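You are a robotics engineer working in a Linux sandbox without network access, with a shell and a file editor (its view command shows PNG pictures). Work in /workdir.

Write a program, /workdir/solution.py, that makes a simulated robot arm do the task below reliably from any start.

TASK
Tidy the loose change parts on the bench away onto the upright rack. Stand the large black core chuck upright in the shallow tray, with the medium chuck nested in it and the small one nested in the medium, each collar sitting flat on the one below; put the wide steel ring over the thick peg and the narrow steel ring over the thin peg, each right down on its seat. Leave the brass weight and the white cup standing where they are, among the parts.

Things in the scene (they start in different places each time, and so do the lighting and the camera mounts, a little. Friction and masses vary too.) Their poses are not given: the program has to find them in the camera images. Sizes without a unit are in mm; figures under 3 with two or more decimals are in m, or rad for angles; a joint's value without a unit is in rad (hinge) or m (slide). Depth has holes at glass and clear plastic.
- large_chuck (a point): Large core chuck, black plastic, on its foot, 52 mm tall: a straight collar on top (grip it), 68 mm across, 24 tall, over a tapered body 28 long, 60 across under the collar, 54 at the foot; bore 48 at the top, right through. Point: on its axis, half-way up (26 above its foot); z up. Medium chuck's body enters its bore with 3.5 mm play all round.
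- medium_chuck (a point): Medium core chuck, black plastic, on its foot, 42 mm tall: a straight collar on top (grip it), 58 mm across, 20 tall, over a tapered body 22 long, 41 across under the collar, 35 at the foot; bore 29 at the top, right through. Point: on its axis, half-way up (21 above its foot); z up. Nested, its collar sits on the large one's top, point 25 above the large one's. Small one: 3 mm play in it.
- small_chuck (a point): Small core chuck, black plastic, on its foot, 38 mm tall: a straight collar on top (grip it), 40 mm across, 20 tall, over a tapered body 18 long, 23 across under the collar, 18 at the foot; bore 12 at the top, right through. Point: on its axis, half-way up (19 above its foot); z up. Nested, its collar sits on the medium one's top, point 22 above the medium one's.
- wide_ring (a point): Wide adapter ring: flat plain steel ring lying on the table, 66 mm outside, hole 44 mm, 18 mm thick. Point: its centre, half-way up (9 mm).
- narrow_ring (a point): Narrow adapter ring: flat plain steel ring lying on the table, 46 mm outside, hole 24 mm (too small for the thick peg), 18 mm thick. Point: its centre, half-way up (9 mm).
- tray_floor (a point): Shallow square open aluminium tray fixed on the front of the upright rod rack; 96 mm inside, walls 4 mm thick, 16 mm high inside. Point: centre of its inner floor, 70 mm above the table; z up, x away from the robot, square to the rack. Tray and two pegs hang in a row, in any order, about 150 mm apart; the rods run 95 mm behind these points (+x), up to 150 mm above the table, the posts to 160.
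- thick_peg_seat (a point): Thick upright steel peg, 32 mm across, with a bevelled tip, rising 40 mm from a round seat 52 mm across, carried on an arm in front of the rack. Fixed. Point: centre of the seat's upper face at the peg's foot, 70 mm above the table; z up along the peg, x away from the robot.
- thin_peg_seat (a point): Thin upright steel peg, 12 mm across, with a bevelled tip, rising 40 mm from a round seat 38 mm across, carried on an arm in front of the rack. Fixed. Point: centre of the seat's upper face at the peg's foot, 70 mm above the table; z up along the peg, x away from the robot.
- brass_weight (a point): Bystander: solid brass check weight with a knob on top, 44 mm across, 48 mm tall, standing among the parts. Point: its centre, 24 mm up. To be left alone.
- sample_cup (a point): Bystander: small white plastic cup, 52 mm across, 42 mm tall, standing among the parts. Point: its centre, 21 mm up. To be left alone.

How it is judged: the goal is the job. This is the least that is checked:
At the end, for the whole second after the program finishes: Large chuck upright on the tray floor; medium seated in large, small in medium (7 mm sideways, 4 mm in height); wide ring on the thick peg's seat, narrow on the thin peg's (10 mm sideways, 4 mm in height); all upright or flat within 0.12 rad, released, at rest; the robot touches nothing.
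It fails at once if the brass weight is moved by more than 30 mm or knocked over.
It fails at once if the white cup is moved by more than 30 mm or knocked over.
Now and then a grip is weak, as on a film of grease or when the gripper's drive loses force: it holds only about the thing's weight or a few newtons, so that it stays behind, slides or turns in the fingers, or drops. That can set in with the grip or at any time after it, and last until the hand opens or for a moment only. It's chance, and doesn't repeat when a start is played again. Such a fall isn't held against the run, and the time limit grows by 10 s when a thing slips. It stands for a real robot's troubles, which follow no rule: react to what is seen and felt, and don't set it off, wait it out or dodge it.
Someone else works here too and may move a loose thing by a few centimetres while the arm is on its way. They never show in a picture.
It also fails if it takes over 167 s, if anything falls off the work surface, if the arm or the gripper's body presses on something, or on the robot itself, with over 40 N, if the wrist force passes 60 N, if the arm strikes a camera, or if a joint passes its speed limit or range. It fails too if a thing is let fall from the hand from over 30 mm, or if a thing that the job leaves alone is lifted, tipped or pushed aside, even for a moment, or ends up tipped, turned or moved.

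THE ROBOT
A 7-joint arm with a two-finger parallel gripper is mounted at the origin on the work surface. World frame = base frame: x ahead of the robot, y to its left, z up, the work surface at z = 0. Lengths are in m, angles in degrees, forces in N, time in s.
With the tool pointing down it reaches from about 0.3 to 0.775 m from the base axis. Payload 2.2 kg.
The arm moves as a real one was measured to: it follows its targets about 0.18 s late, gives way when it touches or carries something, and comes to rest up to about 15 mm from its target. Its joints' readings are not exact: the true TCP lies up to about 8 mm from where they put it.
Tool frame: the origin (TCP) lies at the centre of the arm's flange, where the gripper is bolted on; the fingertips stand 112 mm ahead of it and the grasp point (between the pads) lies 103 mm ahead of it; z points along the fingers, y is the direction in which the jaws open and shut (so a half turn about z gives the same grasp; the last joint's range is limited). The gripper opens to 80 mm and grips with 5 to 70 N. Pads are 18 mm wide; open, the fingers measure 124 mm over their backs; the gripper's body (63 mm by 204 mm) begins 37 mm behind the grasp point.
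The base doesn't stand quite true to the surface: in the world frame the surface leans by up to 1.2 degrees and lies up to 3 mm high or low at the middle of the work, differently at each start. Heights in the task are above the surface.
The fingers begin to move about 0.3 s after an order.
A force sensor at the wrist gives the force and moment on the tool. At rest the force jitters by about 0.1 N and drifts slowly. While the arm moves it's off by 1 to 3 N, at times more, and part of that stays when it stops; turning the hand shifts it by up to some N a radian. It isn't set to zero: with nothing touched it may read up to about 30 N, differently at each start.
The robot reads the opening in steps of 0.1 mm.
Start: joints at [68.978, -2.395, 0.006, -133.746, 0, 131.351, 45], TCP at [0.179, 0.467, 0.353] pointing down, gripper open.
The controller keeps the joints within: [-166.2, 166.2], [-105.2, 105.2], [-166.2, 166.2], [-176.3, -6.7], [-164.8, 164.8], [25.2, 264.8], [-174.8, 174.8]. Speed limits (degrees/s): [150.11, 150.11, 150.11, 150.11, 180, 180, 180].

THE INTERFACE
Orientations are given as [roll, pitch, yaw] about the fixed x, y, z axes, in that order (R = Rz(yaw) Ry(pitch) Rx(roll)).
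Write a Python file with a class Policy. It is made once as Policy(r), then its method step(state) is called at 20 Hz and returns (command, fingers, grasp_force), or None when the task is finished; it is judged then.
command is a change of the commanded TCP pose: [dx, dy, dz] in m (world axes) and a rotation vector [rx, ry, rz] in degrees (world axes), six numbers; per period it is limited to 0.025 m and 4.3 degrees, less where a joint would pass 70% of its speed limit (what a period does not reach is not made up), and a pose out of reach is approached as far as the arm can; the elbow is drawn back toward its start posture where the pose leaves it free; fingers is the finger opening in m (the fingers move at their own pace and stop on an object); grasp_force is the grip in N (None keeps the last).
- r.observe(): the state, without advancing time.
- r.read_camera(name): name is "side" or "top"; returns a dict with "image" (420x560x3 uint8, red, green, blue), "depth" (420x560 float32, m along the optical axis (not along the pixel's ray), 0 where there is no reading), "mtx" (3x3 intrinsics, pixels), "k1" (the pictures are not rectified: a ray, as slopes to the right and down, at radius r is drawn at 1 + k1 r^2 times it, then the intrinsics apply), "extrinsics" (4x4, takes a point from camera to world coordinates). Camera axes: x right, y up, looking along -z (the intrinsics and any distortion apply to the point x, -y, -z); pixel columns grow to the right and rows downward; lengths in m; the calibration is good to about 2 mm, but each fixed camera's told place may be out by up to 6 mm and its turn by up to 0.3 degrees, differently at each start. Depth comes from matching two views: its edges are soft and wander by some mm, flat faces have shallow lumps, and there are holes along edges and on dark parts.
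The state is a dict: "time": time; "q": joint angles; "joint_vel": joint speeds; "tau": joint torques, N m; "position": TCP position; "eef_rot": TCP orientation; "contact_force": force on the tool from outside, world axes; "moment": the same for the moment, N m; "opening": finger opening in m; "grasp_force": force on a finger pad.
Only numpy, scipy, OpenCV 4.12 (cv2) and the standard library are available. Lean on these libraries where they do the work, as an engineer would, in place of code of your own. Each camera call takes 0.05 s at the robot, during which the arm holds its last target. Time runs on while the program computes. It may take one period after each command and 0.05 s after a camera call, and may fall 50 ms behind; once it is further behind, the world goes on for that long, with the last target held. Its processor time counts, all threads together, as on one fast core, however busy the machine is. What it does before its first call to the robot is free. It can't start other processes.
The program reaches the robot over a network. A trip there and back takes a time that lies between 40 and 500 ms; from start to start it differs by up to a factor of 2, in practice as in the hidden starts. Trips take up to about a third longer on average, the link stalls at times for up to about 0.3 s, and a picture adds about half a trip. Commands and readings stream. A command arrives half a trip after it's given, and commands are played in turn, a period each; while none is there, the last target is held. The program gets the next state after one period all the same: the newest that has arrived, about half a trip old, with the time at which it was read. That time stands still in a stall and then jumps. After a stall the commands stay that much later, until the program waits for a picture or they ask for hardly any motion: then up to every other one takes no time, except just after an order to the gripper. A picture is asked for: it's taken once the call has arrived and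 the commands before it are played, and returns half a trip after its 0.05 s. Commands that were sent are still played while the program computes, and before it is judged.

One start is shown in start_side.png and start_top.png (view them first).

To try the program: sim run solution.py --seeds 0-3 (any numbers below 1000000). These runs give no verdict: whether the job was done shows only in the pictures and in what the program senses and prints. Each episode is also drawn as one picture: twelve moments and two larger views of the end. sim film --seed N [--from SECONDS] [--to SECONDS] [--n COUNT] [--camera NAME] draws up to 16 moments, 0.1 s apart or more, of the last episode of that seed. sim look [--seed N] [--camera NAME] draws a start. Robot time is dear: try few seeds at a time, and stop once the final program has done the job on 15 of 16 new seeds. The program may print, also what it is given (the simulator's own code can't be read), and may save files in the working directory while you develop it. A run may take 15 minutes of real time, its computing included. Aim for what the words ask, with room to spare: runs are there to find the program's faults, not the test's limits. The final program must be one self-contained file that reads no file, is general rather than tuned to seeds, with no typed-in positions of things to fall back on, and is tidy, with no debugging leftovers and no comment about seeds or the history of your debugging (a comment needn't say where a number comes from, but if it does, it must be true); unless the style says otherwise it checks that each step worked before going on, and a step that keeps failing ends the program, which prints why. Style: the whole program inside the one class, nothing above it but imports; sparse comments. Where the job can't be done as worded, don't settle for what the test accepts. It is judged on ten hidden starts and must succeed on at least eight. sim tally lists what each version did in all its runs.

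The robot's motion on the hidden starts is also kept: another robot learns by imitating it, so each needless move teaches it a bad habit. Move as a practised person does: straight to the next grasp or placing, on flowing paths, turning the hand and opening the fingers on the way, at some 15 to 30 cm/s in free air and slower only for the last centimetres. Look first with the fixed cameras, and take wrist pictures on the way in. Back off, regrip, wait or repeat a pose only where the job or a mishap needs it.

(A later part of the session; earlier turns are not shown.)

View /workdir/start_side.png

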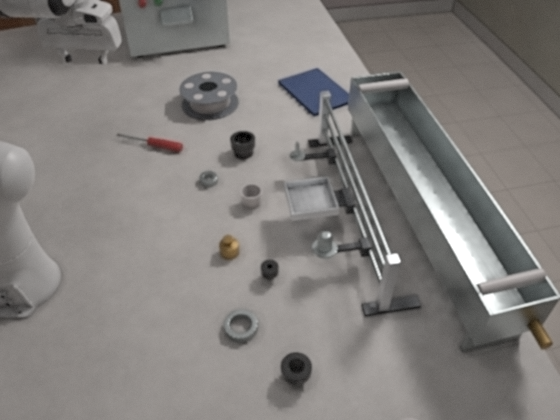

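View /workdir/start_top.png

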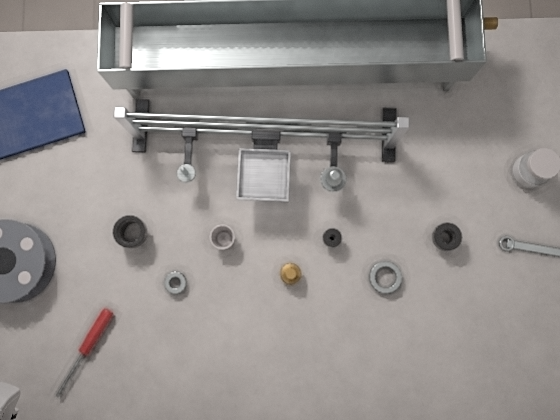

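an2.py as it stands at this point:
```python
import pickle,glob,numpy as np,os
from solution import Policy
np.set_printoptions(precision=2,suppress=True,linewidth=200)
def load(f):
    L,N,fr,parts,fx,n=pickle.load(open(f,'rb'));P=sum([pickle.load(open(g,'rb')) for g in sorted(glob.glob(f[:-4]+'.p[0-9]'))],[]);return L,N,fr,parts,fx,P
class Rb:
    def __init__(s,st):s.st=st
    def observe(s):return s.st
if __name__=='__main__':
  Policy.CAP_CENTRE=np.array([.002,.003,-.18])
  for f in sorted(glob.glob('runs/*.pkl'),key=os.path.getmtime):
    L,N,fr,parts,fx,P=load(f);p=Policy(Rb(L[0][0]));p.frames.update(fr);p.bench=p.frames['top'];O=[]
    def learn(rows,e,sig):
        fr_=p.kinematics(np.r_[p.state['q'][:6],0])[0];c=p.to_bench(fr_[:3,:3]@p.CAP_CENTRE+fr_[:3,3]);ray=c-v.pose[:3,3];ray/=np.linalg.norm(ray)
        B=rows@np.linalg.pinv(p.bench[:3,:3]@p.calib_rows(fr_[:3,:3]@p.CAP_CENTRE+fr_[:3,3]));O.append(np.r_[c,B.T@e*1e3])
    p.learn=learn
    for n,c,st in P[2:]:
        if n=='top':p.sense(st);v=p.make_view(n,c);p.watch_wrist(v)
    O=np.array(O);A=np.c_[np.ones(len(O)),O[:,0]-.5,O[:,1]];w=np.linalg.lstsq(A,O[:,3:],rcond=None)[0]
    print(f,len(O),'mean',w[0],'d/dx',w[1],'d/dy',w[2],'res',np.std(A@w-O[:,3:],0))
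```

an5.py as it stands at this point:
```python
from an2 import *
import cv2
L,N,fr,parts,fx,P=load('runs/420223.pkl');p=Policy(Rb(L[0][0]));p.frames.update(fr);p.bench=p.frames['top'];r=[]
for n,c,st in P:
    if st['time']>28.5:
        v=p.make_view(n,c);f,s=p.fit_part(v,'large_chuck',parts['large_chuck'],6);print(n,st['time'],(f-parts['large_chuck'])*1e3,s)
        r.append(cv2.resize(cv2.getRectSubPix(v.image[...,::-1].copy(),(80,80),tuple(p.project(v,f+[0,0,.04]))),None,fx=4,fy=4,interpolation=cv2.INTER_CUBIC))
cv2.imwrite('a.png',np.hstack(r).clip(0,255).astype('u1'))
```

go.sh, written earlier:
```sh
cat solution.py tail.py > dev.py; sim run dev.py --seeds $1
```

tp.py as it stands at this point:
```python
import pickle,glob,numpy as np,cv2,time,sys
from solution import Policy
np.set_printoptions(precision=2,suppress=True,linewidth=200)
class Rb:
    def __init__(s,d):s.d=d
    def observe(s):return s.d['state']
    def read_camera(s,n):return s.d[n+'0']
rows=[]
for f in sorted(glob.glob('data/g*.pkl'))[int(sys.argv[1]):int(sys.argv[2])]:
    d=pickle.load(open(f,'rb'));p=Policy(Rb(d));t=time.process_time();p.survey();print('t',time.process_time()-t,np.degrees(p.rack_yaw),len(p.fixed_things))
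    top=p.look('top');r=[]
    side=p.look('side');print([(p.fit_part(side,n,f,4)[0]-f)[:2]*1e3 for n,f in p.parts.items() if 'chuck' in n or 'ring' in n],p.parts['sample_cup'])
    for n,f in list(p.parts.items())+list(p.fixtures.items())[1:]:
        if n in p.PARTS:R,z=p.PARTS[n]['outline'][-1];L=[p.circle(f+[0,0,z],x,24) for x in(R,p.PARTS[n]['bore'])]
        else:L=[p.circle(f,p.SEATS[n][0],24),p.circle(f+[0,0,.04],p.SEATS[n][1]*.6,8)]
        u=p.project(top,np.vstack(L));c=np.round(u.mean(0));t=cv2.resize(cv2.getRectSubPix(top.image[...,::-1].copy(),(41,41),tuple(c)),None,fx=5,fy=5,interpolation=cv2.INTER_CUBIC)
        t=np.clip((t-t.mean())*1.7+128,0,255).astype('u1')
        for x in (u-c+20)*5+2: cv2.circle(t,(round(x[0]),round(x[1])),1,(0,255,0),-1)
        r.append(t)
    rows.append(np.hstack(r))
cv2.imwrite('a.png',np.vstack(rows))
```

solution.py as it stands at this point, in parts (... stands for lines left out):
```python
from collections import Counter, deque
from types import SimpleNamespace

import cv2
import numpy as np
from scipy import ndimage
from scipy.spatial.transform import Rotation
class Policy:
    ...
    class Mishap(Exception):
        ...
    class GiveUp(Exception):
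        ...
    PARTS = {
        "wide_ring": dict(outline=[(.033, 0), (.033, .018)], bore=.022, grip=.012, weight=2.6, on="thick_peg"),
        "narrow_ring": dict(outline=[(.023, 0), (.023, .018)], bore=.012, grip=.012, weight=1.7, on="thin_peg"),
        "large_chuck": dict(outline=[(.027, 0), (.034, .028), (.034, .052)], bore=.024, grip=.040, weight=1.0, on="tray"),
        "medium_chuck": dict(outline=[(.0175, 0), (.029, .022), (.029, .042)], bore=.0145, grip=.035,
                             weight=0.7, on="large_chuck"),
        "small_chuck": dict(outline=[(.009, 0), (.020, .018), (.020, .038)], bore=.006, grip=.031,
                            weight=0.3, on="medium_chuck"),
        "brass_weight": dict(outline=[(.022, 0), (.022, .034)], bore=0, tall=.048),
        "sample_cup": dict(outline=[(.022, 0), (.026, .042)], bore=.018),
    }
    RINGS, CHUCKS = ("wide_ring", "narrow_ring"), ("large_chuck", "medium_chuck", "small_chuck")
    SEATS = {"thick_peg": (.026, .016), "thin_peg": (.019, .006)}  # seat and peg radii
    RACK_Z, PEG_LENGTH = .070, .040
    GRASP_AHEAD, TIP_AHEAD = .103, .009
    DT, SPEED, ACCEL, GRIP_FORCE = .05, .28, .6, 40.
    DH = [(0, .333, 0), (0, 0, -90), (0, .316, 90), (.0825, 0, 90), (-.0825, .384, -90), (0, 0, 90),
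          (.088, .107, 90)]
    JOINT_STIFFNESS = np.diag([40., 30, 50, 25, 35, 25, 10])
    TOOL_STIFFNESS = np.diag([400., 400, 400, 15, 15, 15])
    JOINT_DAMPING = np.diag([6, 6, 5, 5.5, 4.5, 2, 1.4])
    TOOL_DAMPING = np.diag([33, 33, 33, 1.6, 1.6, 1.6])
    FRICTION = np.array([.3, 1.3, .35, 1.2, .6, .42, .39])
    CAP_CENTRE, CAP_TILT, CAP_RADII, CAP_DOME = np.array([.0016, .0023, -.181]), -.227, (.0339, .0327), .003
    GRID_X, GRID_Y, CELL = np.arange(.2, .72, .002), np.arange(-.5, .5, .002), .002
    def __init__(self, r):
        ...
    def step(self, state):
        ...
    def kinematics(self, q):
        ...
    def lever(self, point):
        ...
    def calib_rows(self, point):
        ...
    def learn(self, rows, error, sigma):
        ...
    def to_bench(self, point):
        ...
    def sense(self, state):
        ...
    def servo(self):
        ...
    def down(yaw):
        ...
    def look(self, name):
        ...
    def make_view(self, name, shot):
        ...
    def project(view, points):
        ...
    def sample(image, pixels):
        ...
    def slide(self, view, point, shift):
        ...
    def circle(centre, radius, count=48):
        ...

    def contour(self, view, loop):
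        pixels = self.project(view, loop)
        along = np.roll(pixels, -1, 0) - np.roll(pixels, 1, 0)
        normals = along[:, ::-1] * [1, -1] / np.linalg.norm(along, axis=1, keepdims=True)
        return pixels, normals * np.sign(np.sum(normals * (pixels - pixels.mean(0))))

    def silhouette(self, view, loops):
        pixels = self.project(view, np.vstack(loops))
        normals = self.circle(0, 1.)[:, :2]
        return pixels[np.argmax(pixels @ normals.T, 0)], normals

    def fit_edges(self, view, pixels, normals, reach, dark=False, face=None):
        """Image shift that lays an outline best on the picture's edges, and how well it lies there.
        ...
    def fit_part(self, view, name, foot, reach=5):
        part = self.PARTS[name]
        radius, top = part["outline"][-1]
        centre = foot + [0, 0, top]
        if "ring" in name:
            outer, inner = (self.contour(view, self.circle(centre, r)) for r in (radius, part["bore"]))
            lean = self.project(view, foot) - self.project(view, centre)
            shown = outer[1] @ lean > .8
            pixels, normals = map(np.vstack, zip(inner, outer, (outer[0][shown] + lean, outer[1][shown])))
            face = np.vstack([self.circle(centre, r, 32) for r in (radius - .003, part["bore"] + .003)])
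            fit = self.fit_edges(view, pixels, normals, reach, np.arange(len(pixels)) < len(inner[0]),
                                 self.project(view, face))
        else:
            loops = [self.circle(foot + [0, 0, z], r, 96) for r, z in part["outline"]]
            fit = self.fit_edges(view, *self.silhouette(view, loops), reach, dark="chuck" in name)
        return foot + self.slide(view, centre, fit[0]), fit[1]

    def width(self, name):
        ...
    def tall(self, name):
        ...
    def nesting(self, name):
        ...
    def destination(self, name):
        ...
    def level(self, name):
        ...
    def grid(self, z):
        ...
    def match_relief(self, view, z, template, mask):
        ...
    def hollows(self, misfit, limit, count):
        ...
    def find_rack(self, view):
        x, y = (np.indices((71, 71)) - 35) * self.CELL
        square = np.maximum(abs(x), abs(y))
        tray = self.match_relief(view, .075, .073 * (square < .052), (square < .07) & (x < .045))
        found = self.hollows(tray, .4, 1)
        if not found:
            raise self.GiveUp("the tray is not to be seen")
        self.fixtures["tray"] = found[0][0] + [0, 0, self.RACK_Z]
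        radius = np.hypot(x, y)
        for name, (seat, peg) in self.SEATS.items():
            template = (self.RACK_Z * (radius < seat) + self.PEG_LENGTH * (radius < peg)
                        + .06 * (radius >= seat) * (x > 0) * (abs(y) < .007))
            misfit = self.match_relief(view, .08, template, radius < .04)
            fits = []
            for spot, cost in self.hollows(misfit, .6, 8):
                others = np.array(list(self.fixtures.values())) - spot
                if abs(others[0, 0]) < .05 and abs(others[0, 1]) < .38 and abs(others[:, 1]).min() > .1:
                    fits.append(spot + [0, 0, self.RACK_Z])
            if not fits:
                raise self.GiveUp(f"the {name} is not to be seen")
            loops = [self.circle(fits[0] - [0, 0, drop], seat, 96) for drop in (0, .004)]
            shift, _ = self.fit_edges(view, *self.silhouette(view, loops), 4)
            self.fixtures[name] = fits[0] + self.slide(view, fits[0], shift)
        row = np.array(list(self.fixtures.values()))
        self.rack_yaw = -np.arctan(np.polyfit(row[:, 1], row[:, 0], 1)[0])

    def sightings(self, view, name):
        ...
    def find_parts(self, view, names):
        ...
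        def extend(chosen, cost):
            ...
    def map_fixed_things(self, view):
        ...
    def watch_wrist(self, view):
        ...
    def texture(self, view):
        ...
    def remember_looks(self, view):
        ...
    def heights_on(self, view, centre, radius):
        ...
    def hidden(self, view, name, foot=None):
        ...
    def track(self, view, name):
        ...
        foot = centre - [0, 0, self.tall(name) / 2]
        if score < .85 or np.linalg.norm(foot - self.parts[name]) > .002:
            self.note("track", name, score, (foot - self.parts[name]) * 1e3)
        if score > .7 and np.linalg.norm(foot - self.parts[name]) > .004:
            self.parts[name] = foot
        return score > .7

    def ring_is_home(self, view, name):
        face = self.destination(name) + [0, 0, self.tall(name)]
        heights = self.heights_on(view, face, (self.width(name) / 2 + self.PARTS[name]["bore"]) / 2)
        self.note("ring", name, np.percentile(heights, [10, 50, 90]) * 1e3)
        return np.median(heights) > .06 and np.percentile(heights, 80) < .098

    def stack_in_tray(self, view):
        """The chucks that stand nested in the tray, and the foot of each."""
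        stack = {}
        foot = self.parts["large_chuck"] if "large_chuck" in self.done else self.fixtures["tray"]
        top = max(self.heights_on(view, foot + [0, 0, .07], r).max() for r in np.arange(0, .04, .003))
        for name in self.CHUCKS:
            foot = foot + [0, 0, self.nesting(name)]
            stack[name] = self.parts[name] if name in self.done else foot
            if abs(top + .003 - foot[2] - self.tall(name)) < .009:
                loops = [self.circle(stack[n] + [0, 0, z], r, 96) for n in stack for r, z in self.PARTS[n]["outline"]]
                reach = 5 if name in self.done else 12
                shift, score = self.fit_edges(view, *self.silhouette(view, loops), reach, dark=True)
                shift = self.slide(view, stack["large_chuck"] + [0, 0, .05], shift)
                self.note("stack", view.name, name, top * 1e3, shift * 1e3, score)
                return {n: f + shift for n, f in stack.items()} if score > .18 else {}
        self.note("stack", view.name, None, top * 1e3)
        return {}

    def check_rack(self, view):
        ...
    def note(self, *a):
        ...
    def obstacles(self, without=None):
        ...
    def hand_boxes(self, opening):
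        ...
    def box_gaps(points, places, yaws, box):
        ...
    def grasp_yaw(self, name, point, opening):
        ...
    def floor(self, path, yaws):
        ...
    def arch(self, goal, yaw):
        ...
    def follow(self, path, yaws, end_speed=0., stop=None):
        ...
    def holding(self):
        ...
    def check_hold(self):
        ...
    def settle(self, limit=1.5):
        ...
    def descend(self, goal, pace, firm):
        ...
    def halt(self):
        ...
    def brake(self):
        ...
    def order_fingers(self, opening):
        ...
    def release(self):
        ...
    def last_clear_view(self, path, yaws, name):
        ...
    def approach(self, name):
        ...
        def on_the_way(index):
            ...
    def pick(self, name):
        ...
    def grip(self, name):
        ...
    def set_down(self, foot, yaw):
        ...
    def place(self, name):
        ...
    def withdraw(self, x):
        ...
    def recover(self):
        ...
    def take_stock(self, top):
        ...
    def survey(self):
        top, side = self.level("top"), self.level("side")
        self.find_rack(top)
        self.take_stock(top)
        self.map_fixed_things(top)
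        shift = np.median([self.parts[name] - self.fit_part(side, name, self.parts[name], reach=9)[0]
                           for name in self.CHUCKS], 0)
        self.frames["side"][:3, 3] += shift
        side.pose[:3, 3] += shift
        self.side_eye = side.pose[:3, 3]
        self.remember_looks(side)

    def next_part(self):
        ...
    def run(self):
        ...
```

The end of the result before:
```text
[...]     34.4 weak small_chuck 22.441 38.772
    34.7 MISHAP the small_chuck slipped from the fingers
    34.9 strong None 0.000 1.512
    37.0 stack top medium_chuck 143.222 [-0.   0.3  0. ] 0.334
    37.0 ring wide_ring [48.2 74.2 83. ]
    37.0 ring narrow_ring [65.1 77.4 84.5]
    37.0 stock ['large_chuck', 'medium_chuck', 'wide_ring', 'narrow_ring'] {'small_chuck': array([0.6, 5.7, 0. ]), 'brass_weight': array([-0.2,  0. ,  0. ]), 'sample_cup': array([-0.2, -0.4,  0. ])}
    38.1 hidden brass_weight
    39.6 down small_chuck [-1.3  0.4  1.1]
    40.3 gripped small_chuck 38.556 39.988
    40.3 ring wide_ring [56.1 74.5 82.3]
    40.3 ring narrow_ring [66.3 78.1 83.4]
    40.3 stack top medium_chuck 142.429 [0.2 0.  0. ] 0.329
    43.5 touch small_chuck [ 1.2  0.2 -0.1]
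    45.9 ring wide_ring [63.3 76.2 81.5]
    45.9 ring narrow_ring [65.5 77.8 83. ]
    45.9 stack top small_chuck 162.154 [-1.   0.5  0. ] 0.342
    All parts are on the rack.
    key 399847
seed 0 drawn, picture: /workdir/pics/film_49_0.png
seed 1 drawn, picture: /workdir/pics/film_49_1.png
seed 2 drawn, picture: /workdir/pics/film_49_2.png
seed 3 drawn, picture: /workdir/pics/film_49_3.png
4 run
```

```bash
cd /workdir; cat > an5.py <<'E'
from an2 import *
import cv2
rows=[]
for f in sorted(glob.glob('runs/*.pkl'),key=os.path.getmtime):
    L,N,fr,parts,fx,P=load(f);p=Policy(Rb(L[0][0]));p.frames.update(fr);p.bench=p.frames['top'];r=[];p.fixtures=fx
    v0=p.make_view('top',P[0][1]);T={a[1]:st['time'] for st,a in N if a[0]=='touch'};out={n:[] for n in p.RINGS}
    for n,c,st in P[1:]:
        if n!='top':continue
        v=p.make_view(n,c)
        for nm in p.RINGS:
            d=p.destination(nm)
            if p.hidden(v,nm,d):continue
            g=np.mean([(p.heights_on(v,d+[0,0,.018],x)-p.heights_on(v0,d+[0,0,.018],x)).mean() for x in p.width(nm)/2+np.arange(-.006,.0061,.002)])
            ft,sc=p.fit_part(v,nm,d,4)
            out[nm].append('%s%.0f/%.2f'%('*' if st['time']>T[nm] else '',g*1e3,sc))
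        foot=fx['tray']
        if T['large_chuck']+1<st['time']<T['medium_chuck'] and not p.hidden(v,'large_chuck',foot):
            ft,s=p.fit_part(v,'large_chuck',foot);c=np.round(p.project(v,foot+[0,0,.04]));t=cv2.resize(cv2.getRectSubPix(v.image[...,::-1].copy(),(65,65),tuple(c)),None,fx=7,fy=7,interpolation=cv2.INTER_CUBIC);t=(t*1.6).clip(0,255).astype('u1')
            for ff,col in((foot,(0,0,255)),(ft,(0,255,0))):
              for x in (p.project(v,p.circle(ff+[0,0,.052],.034))-c+32)*7+3: cv2.circle(t,(round(x[0]),round(x[1])),1,col,-1)
            rows.append(t)
    for nm in out:print(nm,*out[nm])
cv2.imwrite('a.png',np.hstack(rows))
E
python3 an5.py
```

View /workdir/a.png

```text
wide_ring -3/0.05 -3/0.05 *22/0.22 *22/0.22 *25/0.23 *31/0.23 *24/0.22 *24/0.22
narrow_ring 2/0.04 5/0.04 3/0.04 6/0.05 *33/0.26 *32/0.26 *26/0.26 *26/0.26 *31/0.26 *35/0.26 *32/0.27
wide_ring 0/0.01 1/0.04 -3/-0.01 *25/0.27 *27/0.26 *27/0.27 *27/0.26 *29/0.27 *25/0.26 *34/0.27
narrow_ring 3/0.00 6/0.00 *28/0.31 *32/0.31 *25/0.30 *22/0.30 *30/0.29 *21/0.30 *23/0.29 *27/0.30
wide_ring 6/0.03 5/0.01 3/-0.04 3/-0.04 1/-0.03 2/-0.04 5/-0.04 *35/0.25 *40/0.28 *38/0.28 *40/0.28
narrow_ring -1/0.05 -2/0.05 *19/0.28 *19/0.28 *18/0.28 *23/0.28 *24/0.29 *20/0.24 *16/0.27 *17/0.28 *19/0.28 *22/0.22 *17/0.28 *20/0.25
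wide_ring -5/0.03 -3/0.03 0/0.03 2/0.03 *32/0.17 *30/0.16 *32/0.17 *32/0.19 *35/0.18 *27/0.18 *32/0.18 *32/0.18 *36/0.18
narrow_ring -4/0.08 -6/0.08 *23/0.26 *23/0.26 *26/0.26 *23/0.26 *29/0.26 *25/0.26 *24/0.26 *25/0.26
```

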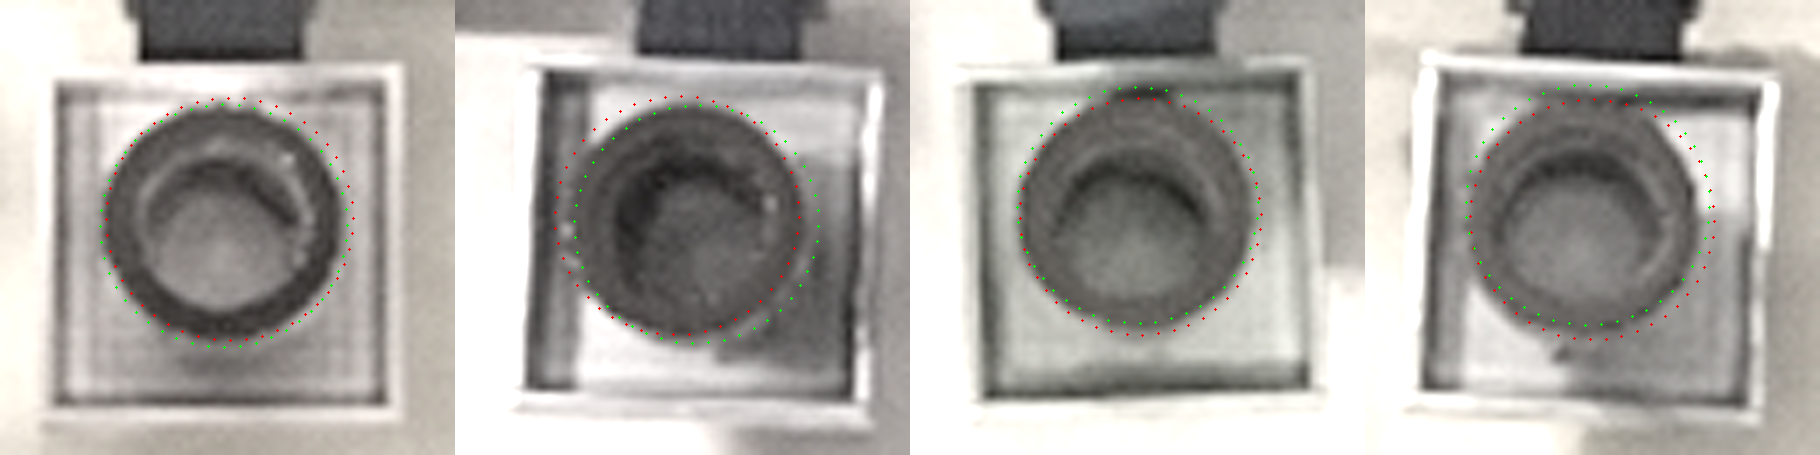

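```bash
cd /workdir; cat > t4.py <<'E'
exec(open('tp.py').read().split('rows=[]')[0])
from collections import defaultdict
np.set_printoptions(precision=2)
S=defaultdict(list);ds=np.arange(-3,1.1,.5)*1e-3
for f in sorted(glob.glob('data/g*.pkl'))[::2]:
    d=pickle.load(open(f,'rb'));p=Policy(Rb(d));p.survey();p.trail=deque_=__import__('collections').deque([0])
    for cam in('top','side'):
      v=p.look(cam)
      for n in p.CHUCKS:
        S[cam+n].append([p.fit_edges(v,*p.silhouette(v,[p.circle(p.parts[n]+[0,0,z],r+e,96) for r,z in p.PARTS[n]['outline']]),3,dark=True)[1] for e in ds])
    v=p.look('top')
    for n in p.RINGS:
        S[n+'out'].append([p.fit_edges(v,*p.contour(v,p.circle(p.parts[n]+[0,0,.018],p.width(n)/2+e)),1)[1] for e in ds])
        S[n+'in'].append([p.fit_edges(v,*p.contour(v,p.circle(p.parts[n]+[0,0,.018],p.PARTS[n]['bore']+e)),1,dark=True)[1] for e in ds])
    for n,(s,_) in p.SEATS.items():
        S[n].append([p.fit_edges(v,*p.silhouette(v,[p.circle(p.fixtures[n]-[0,0,z],s+e,96) for z in(0,.004)]),2)[1] for e in ds])
print(ds*1e3)
for k,v in S.items():print('%20s'%k,np.mean(v,0))
E
python3 t4.py
```

```text
[-3.  -2.5 -2.  -1.5 -1.  -0.5  0.   0.5  1. ]
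      toplarge_chuck [0.44 0.46 0.47 0.47 0.46 0.44 0.41 0.38 0.35]
     topmedium_chuck [0.42 0.45 0.47 0.47 0.46 0.44 0.41 0.38 0.34]
      topsmall_chuck [0.44 0.47 0.48 0.49 0.48 0.46 0.43 0.4  0.36]
     sidelarge_chuck [0.45 0.45 0.44 0.43 0.42 0.41 0.39 0.37 0.35]
    sidemedium_chuck [0.46 0.45 0.45 0.43 0.42 0.4  0.38 0.36 0.34]
     sidesmall_chuck [0.44 0.44 0.43 0.42 0.41 0.39 0.37 0.35 0.33]
        wide_ringout [0.25 0.25 0.25 0.25 0.25 0.25 0.25 0.25 0.25]
         wide_ringin [0.21 0.22 0.23 0.26 0.29 0.32 0.34 0.34 0.34]
      narrow_ringout [0.23 0.23 0.23 0.23 0.24 0.24 0.24 0.24 0.24]
       narrow_ringin [0.29 0.3  0.32 0.36 0.39 0.4  0.41 0.41 0.39]
           thick_peg [0.25 0.26 0.27 0.28 0.29 0.29 0.28 0.27 0.26]
            thin_peg [0.21 0.22 0.23 0.24 0.25 0.26 0.26 0.25 0.24]
```

```bash
cd /workdir; python3 - <<'E'
s=open('solution.py').read()
a=s.index("    def ring_is_home");b=s.index("    def stack_in_tray")
s=s[:a]+'''    def ring_is_home(self, view, name):
        """Judged by the ring's edges and by the bulk it adds around the seat."""
        seat, outer = self.destination(name), self.width(name) / 2
        face = seat + [0, 0, self.tall(name)]
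        bulk = np.mean([self.heights_on(view, face, r) - self.heights_on(self.first_view, face, r)
                        for r in outer + np.linspace(-.006, .006, 7)])
        edges = self.fit_part(view, name, seat, reach=4)[1]
        top = np.percentile(self.heights_on(view, face, outer - .005), 80)
        self.note("ring", name, bulk * 1e3, edges, top * 1e3)
        return bulk / .022 + edges / .24 > 1.1 and top < face[2] + .011

'''+s[b:]
s=s.replace('''        self.find_rack(top)
''','''        self.first_view = top
        self.find_rack(top)
''')
s=s.replace('''    def silhouette(self, view, loops):
''','''    def silhouette(self, view, loops, inset):
        """Convex outline, drawn in by inset pixels, since bright surroundings eat into a darker thing."""
''').replace("return pixels[np.argmax(pixels @ normals.T, 0)], normals","return pixels[np.argmax(pixels @ normals.T, 0)] - inset * normals, normals")
s=s.replace('self.silhouette(view, loops), reach','self.silhouette(view, loops, .9), reach').replace("self.silhouette(view, loops), 4","self.silhouette(view, loops, .3), 4")
open('solution.py','w').write(s)
E
rm runs/*; bash go.sh 4-15 > o.txt; grep -v -e ' ring ' -e hidden -e ' down ' -e gripped -e '0.0 st' -e drawn -e printed o.txt | sed 's/(forces.*limit)//' | cut -c1-230; grep ' ring ' o.txt | awk '$1>1{print $4/22+$5/.24, $6}' | sort -n | sed -n '1,6p;$p'; grep ' ring ' o.txt | awk '{print $6}' | sort -n | tail -3;  grep gripped o.txt | awk '{print $3,$4}' | sort | awk '{a[$1]=a[$1]" "$2}END{for(k in a)print k,a[k]}'
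```

```text
seed 4: ran (48.87 s, 0.96 s of it while the program computed)
  peaks : {'wrist_N': 6.47, 'joint_speed': 0.43}
    6.1 weak wide_ring 14.016 64.368
    6.4 MISHAP the wide_ring slipped from the fingers
    6.6 strong None 0.000 12.744
    8.6 stack top None 76.792
    8.6 stock [] {'wide_ring': array([3., 5., 0.]), 'narrow_ring': array([0., 0., 0.]), 'large_chuck': array([-0.2, -0.1,  0. ]), 'medium_chuck': array([-0. ,  0.1,  0. ]), 'small_chuck': array([0., 0., 0.]), 'brass_weight': array
    14.6 touch wide_ring [-1.  -0.1  1.1]
    22.9 touch narrow_ring [-0.6 -0.5  0.5]
    26.4 weak large_chuck 31.536 65.988
    30.9 touch large_chuck [ 1.3  0.1 -3.9]
    30.9 strong None 29.683 65.988
    35.0 stack top large_chuck 117.494 [2.7 0.7 0. ] 0.391
    37.9 touch medium_chuck [1.3 0.6 0.1]
    42.1 stack top medium_chuck 142.159 [0.4 0.8 0. ] 0.498
    45.1 touch small_chuck [ 0.9 -0.2  0.3]
    47.4 stack top small_chuck 162.728 [ 1.2 -0.   0. ] 0.493
    All parts are on the rack.
    key 415417
seed 5: ran (44.45 s, 0.86 s of it while the program computed)
  peaks : {'wrist_N': 4.79, 'joint_speed': 0.42}
    3.3 track brass_weight 0.900 [-1.1  1.7  0. ]
    10.7 touch wide_ring [-0.5  1.5  0.8]
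    18.4 touch narrow_ring [-1.2 -0.8 -0.2]
    26.6 touch large_chuck [ 1. -0. -0.]
    28.5 track sample_cup 0.766 [-0.8  0.2  0. ]
    30.6 stack top large_chuck 120.072 [1.  0.2 0. ] 0.425
    33.7 touch medium_chuck [ 0.8  0.4 -0.4]
    37.5 stack top medium_chuck 144.222 [1.3 0.3 0. ] 0.485
    40.6 touch small_chuck [ 0.9  0.4 -0.1]
    43.0 stack top small_chuck 164.747 [0.5 0.3 0. ] 0.513
    All parts are on the rack.
    key 410253
seed 6: ran (42.52 s, 0.58 s of it while the program computed)
  peaks : {'wrist_N': 4.79, 'joint_speed': 0.42}
    9.4 touch narrow_ring [0.1 0.  1.3]
    17.7 touch wide_ring [-0.7  0.8  0.8]
    24.4 touch large_chuck [ 0.7 -0.9 -0. ]
    28.6 stack top large_chuck 117.557 [0.3 0.5 0. ] 0.387
    31.9 touch medium_chuck [ 0.8  0.1 -0.3]
    35.5 stack top medium_chuck 143.282 [0.7 0.3 0. ] 0.427
    35.7 weak small_chuck 29.769 38.772
    38.6 touch small_chuck [ 0.9  0.1 -0.1]
    38.6 strong None 28.042 38.772
    41.1 stack top small_chuck 164.008 [0.3 0.5 0. ] 0.444
    All parts are on the rack.
    key 454419
seed 7: ran (41.47 s, 0.65 s of it while the program computed)
  peaks : {'wrist_N': 4.34, 'joint_speed': 0.42}
    9.5 touch wide_ring [-0.9  0.8  0.1]
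    16.9 touch narrow_ring [-0.7 -0.3 -0. ]
    24.3 touch large_chuck [ 0.9 -0.1 -0.3]
    28.3 stack top large_chuck 119.323 [2.  0.5 0. ] 0.330
    31.2 touch medium_chuck [ 0.4 -0.2 -0.3]
    35.1 stack top medium_chuck 147.425 [ 1.7 -0.3  0. ] 0.406
    37.7 touch small_chuck [ 0.7  0.3 -0.2]
    40.1 stack top small_chuck 164.812 [0.5 0.3 0. ] 0.427
    All parts are on the rack.
    key 385284
seed 8: ran (41.5 s, 0.62 s of it while the program computed)
  peaks : {'wrist_N': 5.47, 'joint_speed': 0.43}; upsets: ['chuck_large was moved 16 mm at 11.5 s']
    9.7 touch wide_ring [-0.1  0.5  1.7]
    11.7 track large_chuck 0.976 [ 9.1 13.   0. ]
    16.8 touch narrow_ring [-0.8  0.6  0.6]
    24.3 touch large_chuck [0.9 0.1 0.1]
    28.8 stack top large_chuck 116.856 [-0.   1.7  0. ] 0.455
    31.7 touch medium_chuck [0.5 0.3 0.1]
    35.2 stack top medium_chuck 141.710 [0.8 1.3 0. ] 0.478
    37.7 touch small_chuck [-0.   1.  -0.1]
    40.1 stack top small_chuck 163.337 [0.2 0.5 0. ] 0.547
    All parts are on the rack.
    key 440327
seed 9: ran (42.88 s, 0.57 s of it while the program computed)
  peaks : {'wrist_N': 4.91, 'joint_speed': 0.44}; upsets: ['chuck_large was moved 22 mm at 3.0 s']
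    2.7 track sample_cup 0.812 [ 0.3 -1.1  0. ]
    9.7 touch wide_ring [-0.2  0.1  1.8]
    17.6 touch narrow_ring [ 0.1 -0.5  0.9]
    19.1 track large_chuck 0.980 [-19.1 -10.8   0. ]
    23.7 touch large_chuck [ 0.6 -0.   0.7]
    28.5 stack top large_chuck 117.563 [-0.7  1.2  0. ] 0.373
    31.8 touch medium_chuck [ 0.9 -0.1  0.3]
    35.6 stack top medium_chuck 141.650 [0.7 0.8 0. ] 0.454
    35.7 weak small_chuck 16.835 38.880
    39.0 touch small_chuck [ 0.8  0.3 -5.8]
    39.0 strong None 5.392 38.988
    41.5 stack top small_chuck 162.382 [ 2.  -1.8  0. ] 0.466
    All parts are on the rack.
    key 426807
seed 10: ran (42.37 s, 0.55 s of it while the program computed)
  peaks : {'wrist_N': 5.65, 'joint_speed': 0.43}
    10.1 touch wide_ring [0.3 0.8 3.1]
    17.5 touch narrow_ring [0.3 0.6 1.4]
    23.8 touch large_chuck [ 0.   0.4 -0.6]
    28.4 stack top large_chuck 118.586 [0.2 1.3 0. ] 0.329
    32.0 touch medium_chuck [ 1.   0.  -0.4]
    35.9 stack top medium_chuck 143.729 [0.5 0.8 0. ] 0.381
    38.6 touch small_chuck [ 0.7 -0.6  0.3]
    41.0 stack top small_chuck 162.637 [-0.   0.7  0. ] 0.406
    All parts are on the rack.
    key 453525
seed 11: ran (41.83 s, 0.66 s of it while the program computed)
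  peaks : {'wrist_N': 4.96, 'joint_speed': 0.42}
    3.6 track sample_cup 0.805 [ 0.4 -0.9  0. ]
    10.1 touch wide_ring [-1.   0.7  1. ]
    18.3 touch narrow_ring [-0.4 -0.4  0.3]
    25.2 touch large_chuck [0.8 0.1 0.5]
    26.7 track sample_cup 0.807 [1.2 0.7 0. ]
    29.0 stack top large_chuck 117.904 [0.8 1.7 0. ] 0.402
    31.5 touch medium_chuck [ 0.4 -0.8  0.3]
    35.5 stack top medium_chuck 145.064 [0.7 1.2 0. ] 0.472
    38.1 touch small_chuck [ 0.5 -0.1  0.7]
    40.4 stack top small_chuck 161.580 [0.2 0.  0. ] 0.452
    All parts are on the rack.
    key 397198
seed 12: ran (39.67 s, 0.46 s of it while the program computed)
  peaks : {'wrist_N': 8.68, 'joint_speed': 0.44}
    8.8 touch narrow_ring [-1.1  0.3  0.3]
    15.4 touch wide_ring [-0.   0.4  0.2]
    22.2 touch large_chuck [ 0.7 -0.2 -0.6]
    25.9 stack top large_chuck 120.468 [0.7 2.5 0. ] 0.460
    28.8 touch medium_chuck [ 0.5 -0.6 -0.3]
    32.8 stack top medium_chuck 143.603 [0.5 1.8 0. ] 0.511
    35.8 touch small_chuck [ 0.5  0.2 -0.2]
    38.3 stack top small_chuck 164.524 [-0.   0.5  0. ] 0.537
    All parts are on the rack.
    key 403383
seed 13: ran (43.62 s, 0.57 s of it while the program computed)
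  peaks : {'wrist_N': 4.3, 'joint_speed': 0.42}; upsets: ['chuck_large was moved 32 mm at 2.8 s']
    9.8 touch wide_ring [-0.5  0.1 -0.1]
    18.2 touch narrow_ring [ 0.2 -0.4  0.7]
    19.9 track large_chuck 0.978 [-18.1 -27.5   0. ]
    25.2 touch large_chuck [0.5 0.3 0.1]
    29.9 stack top large_chuck 118.290 [2.5 0.6 0. ] 0.350
    33.3 touch medium_chuck [ 0.5  0.2 -0.5]
    36.9 stack top medium_chuck 143.264 [ 1.3 -0.2  0. ] 0.418
    39.7 touch small_chuck [ 0.7 -0.7 -0.5]
    42.2 stack top small_chuck 163.617 [0.7 0.2 0. ] 0.439
    All parts are on the rack.
    key 448506
seed 14: ran (47.53 s, 0.82 s of it while the program computed)
  peaks : {'wrist_N': 4.67, 'joint_speed': 0.4}
    9.8 touch wide_ring [-0.3 -0.9  0.3]
    11.8 track narrow_ring 0.617 [-0.6 -1.3  0. ]
    11.8 MISHAP the narrow_ring is no longer where it was
    14.0 stack top None 79.422
    14.0 stock ['wide_ring'] {'narrow_ring': array([0.2, 0.2, 0. ]), 'large_chuck': array([0., 0., 0.]), 'medium_chuck': array([ 0. , -0.2,  0. ]), 'small_chuck': array([-0. , -0.1,  0. ]), 'brass_weight': array([-0., -0.,  0.]), 
    21.9 touch narrow_ring [-0.3 -0.5  1.2]
    29.2 touch large_chuck [ 0.4  0.1 -0. ]
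    33.9 stack top large_chuck 119.366 [2.8 1.2 0. ] 0.357
    37.3 touch medium_chuck [ 0.8 -0.2 -0. ]
    41.1 stack top medium_chuck 142.637 [1.5 0.2 0. ] 0.485
    43.7 touch small_chuck [ 0.5 -0.3 -0.1]
    46.1 stack top small_chuck 166.060 [1. 0. 0.] 0.506
    All parts are on the rack.
    key 419692
seed 15: ran (43.45 s, 0.43 s of it while the program computed)
  peaks : {'wrist_N': 4.5, 'joint_speed': 0.42}
    9.6 touch narrow_ring [-0.5  1.5  2.3]
    11.3 track wide_ring 0.747 [-0.7 -1.4  0. ]
    16.4 touch wide_ring [-0.4 -0.2  0.7]
    23.4 touch large_chuck [ 0.5 -0.4  1.2]
    28.3 stack top large_chuck 117.315 [0.3 2.2 0. ] 0.361
    32.1 touch medium_chuck [ 1.3  0.  -1. ]
    36.5 stack top medium_chuck 143.655 [0.7 1.2 0. ] 0.395
    39.5 touch small_chuck [ 0.4 -1.   0.6]
    42.0 stack top small_chuck 165.222 [-0.   0.3  0. ] 0.409
    All parts are on the rack.
    key 402859
12 run
0.0849697 61.586
0.228076 43.073
0.360894 57.476
1.55344 78.338
1.77197 78.759
1.79153 75.512
3.21412 82.772
84.295
84.754
85.346
large_chuck  66.096 66.204 66.420 66.528 67.500 67.716 67.716 67.932 68.040 68.148 68.148 68.256
wide_ring  64.152 64.152 64.260 64.692 64.800 64.800 65.556 65.556 65.772 65.988 66.096 66.204 66.204
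narrow_ring  44.388 44.496 44.604 44.604 44.712 45.252 45.360 45.576 45.684 45.684 45.684 45.792
medium_chuck  56.376 56.484 56.592 56.700 57.024 57.348 57.456 57.564 57.672 57.780 57.888 57.996
small_chuck  38.664 38.664 38.664 38.664 38.772 38.880 39.204 39.204 39.312 39.312 39.420 39.420
```

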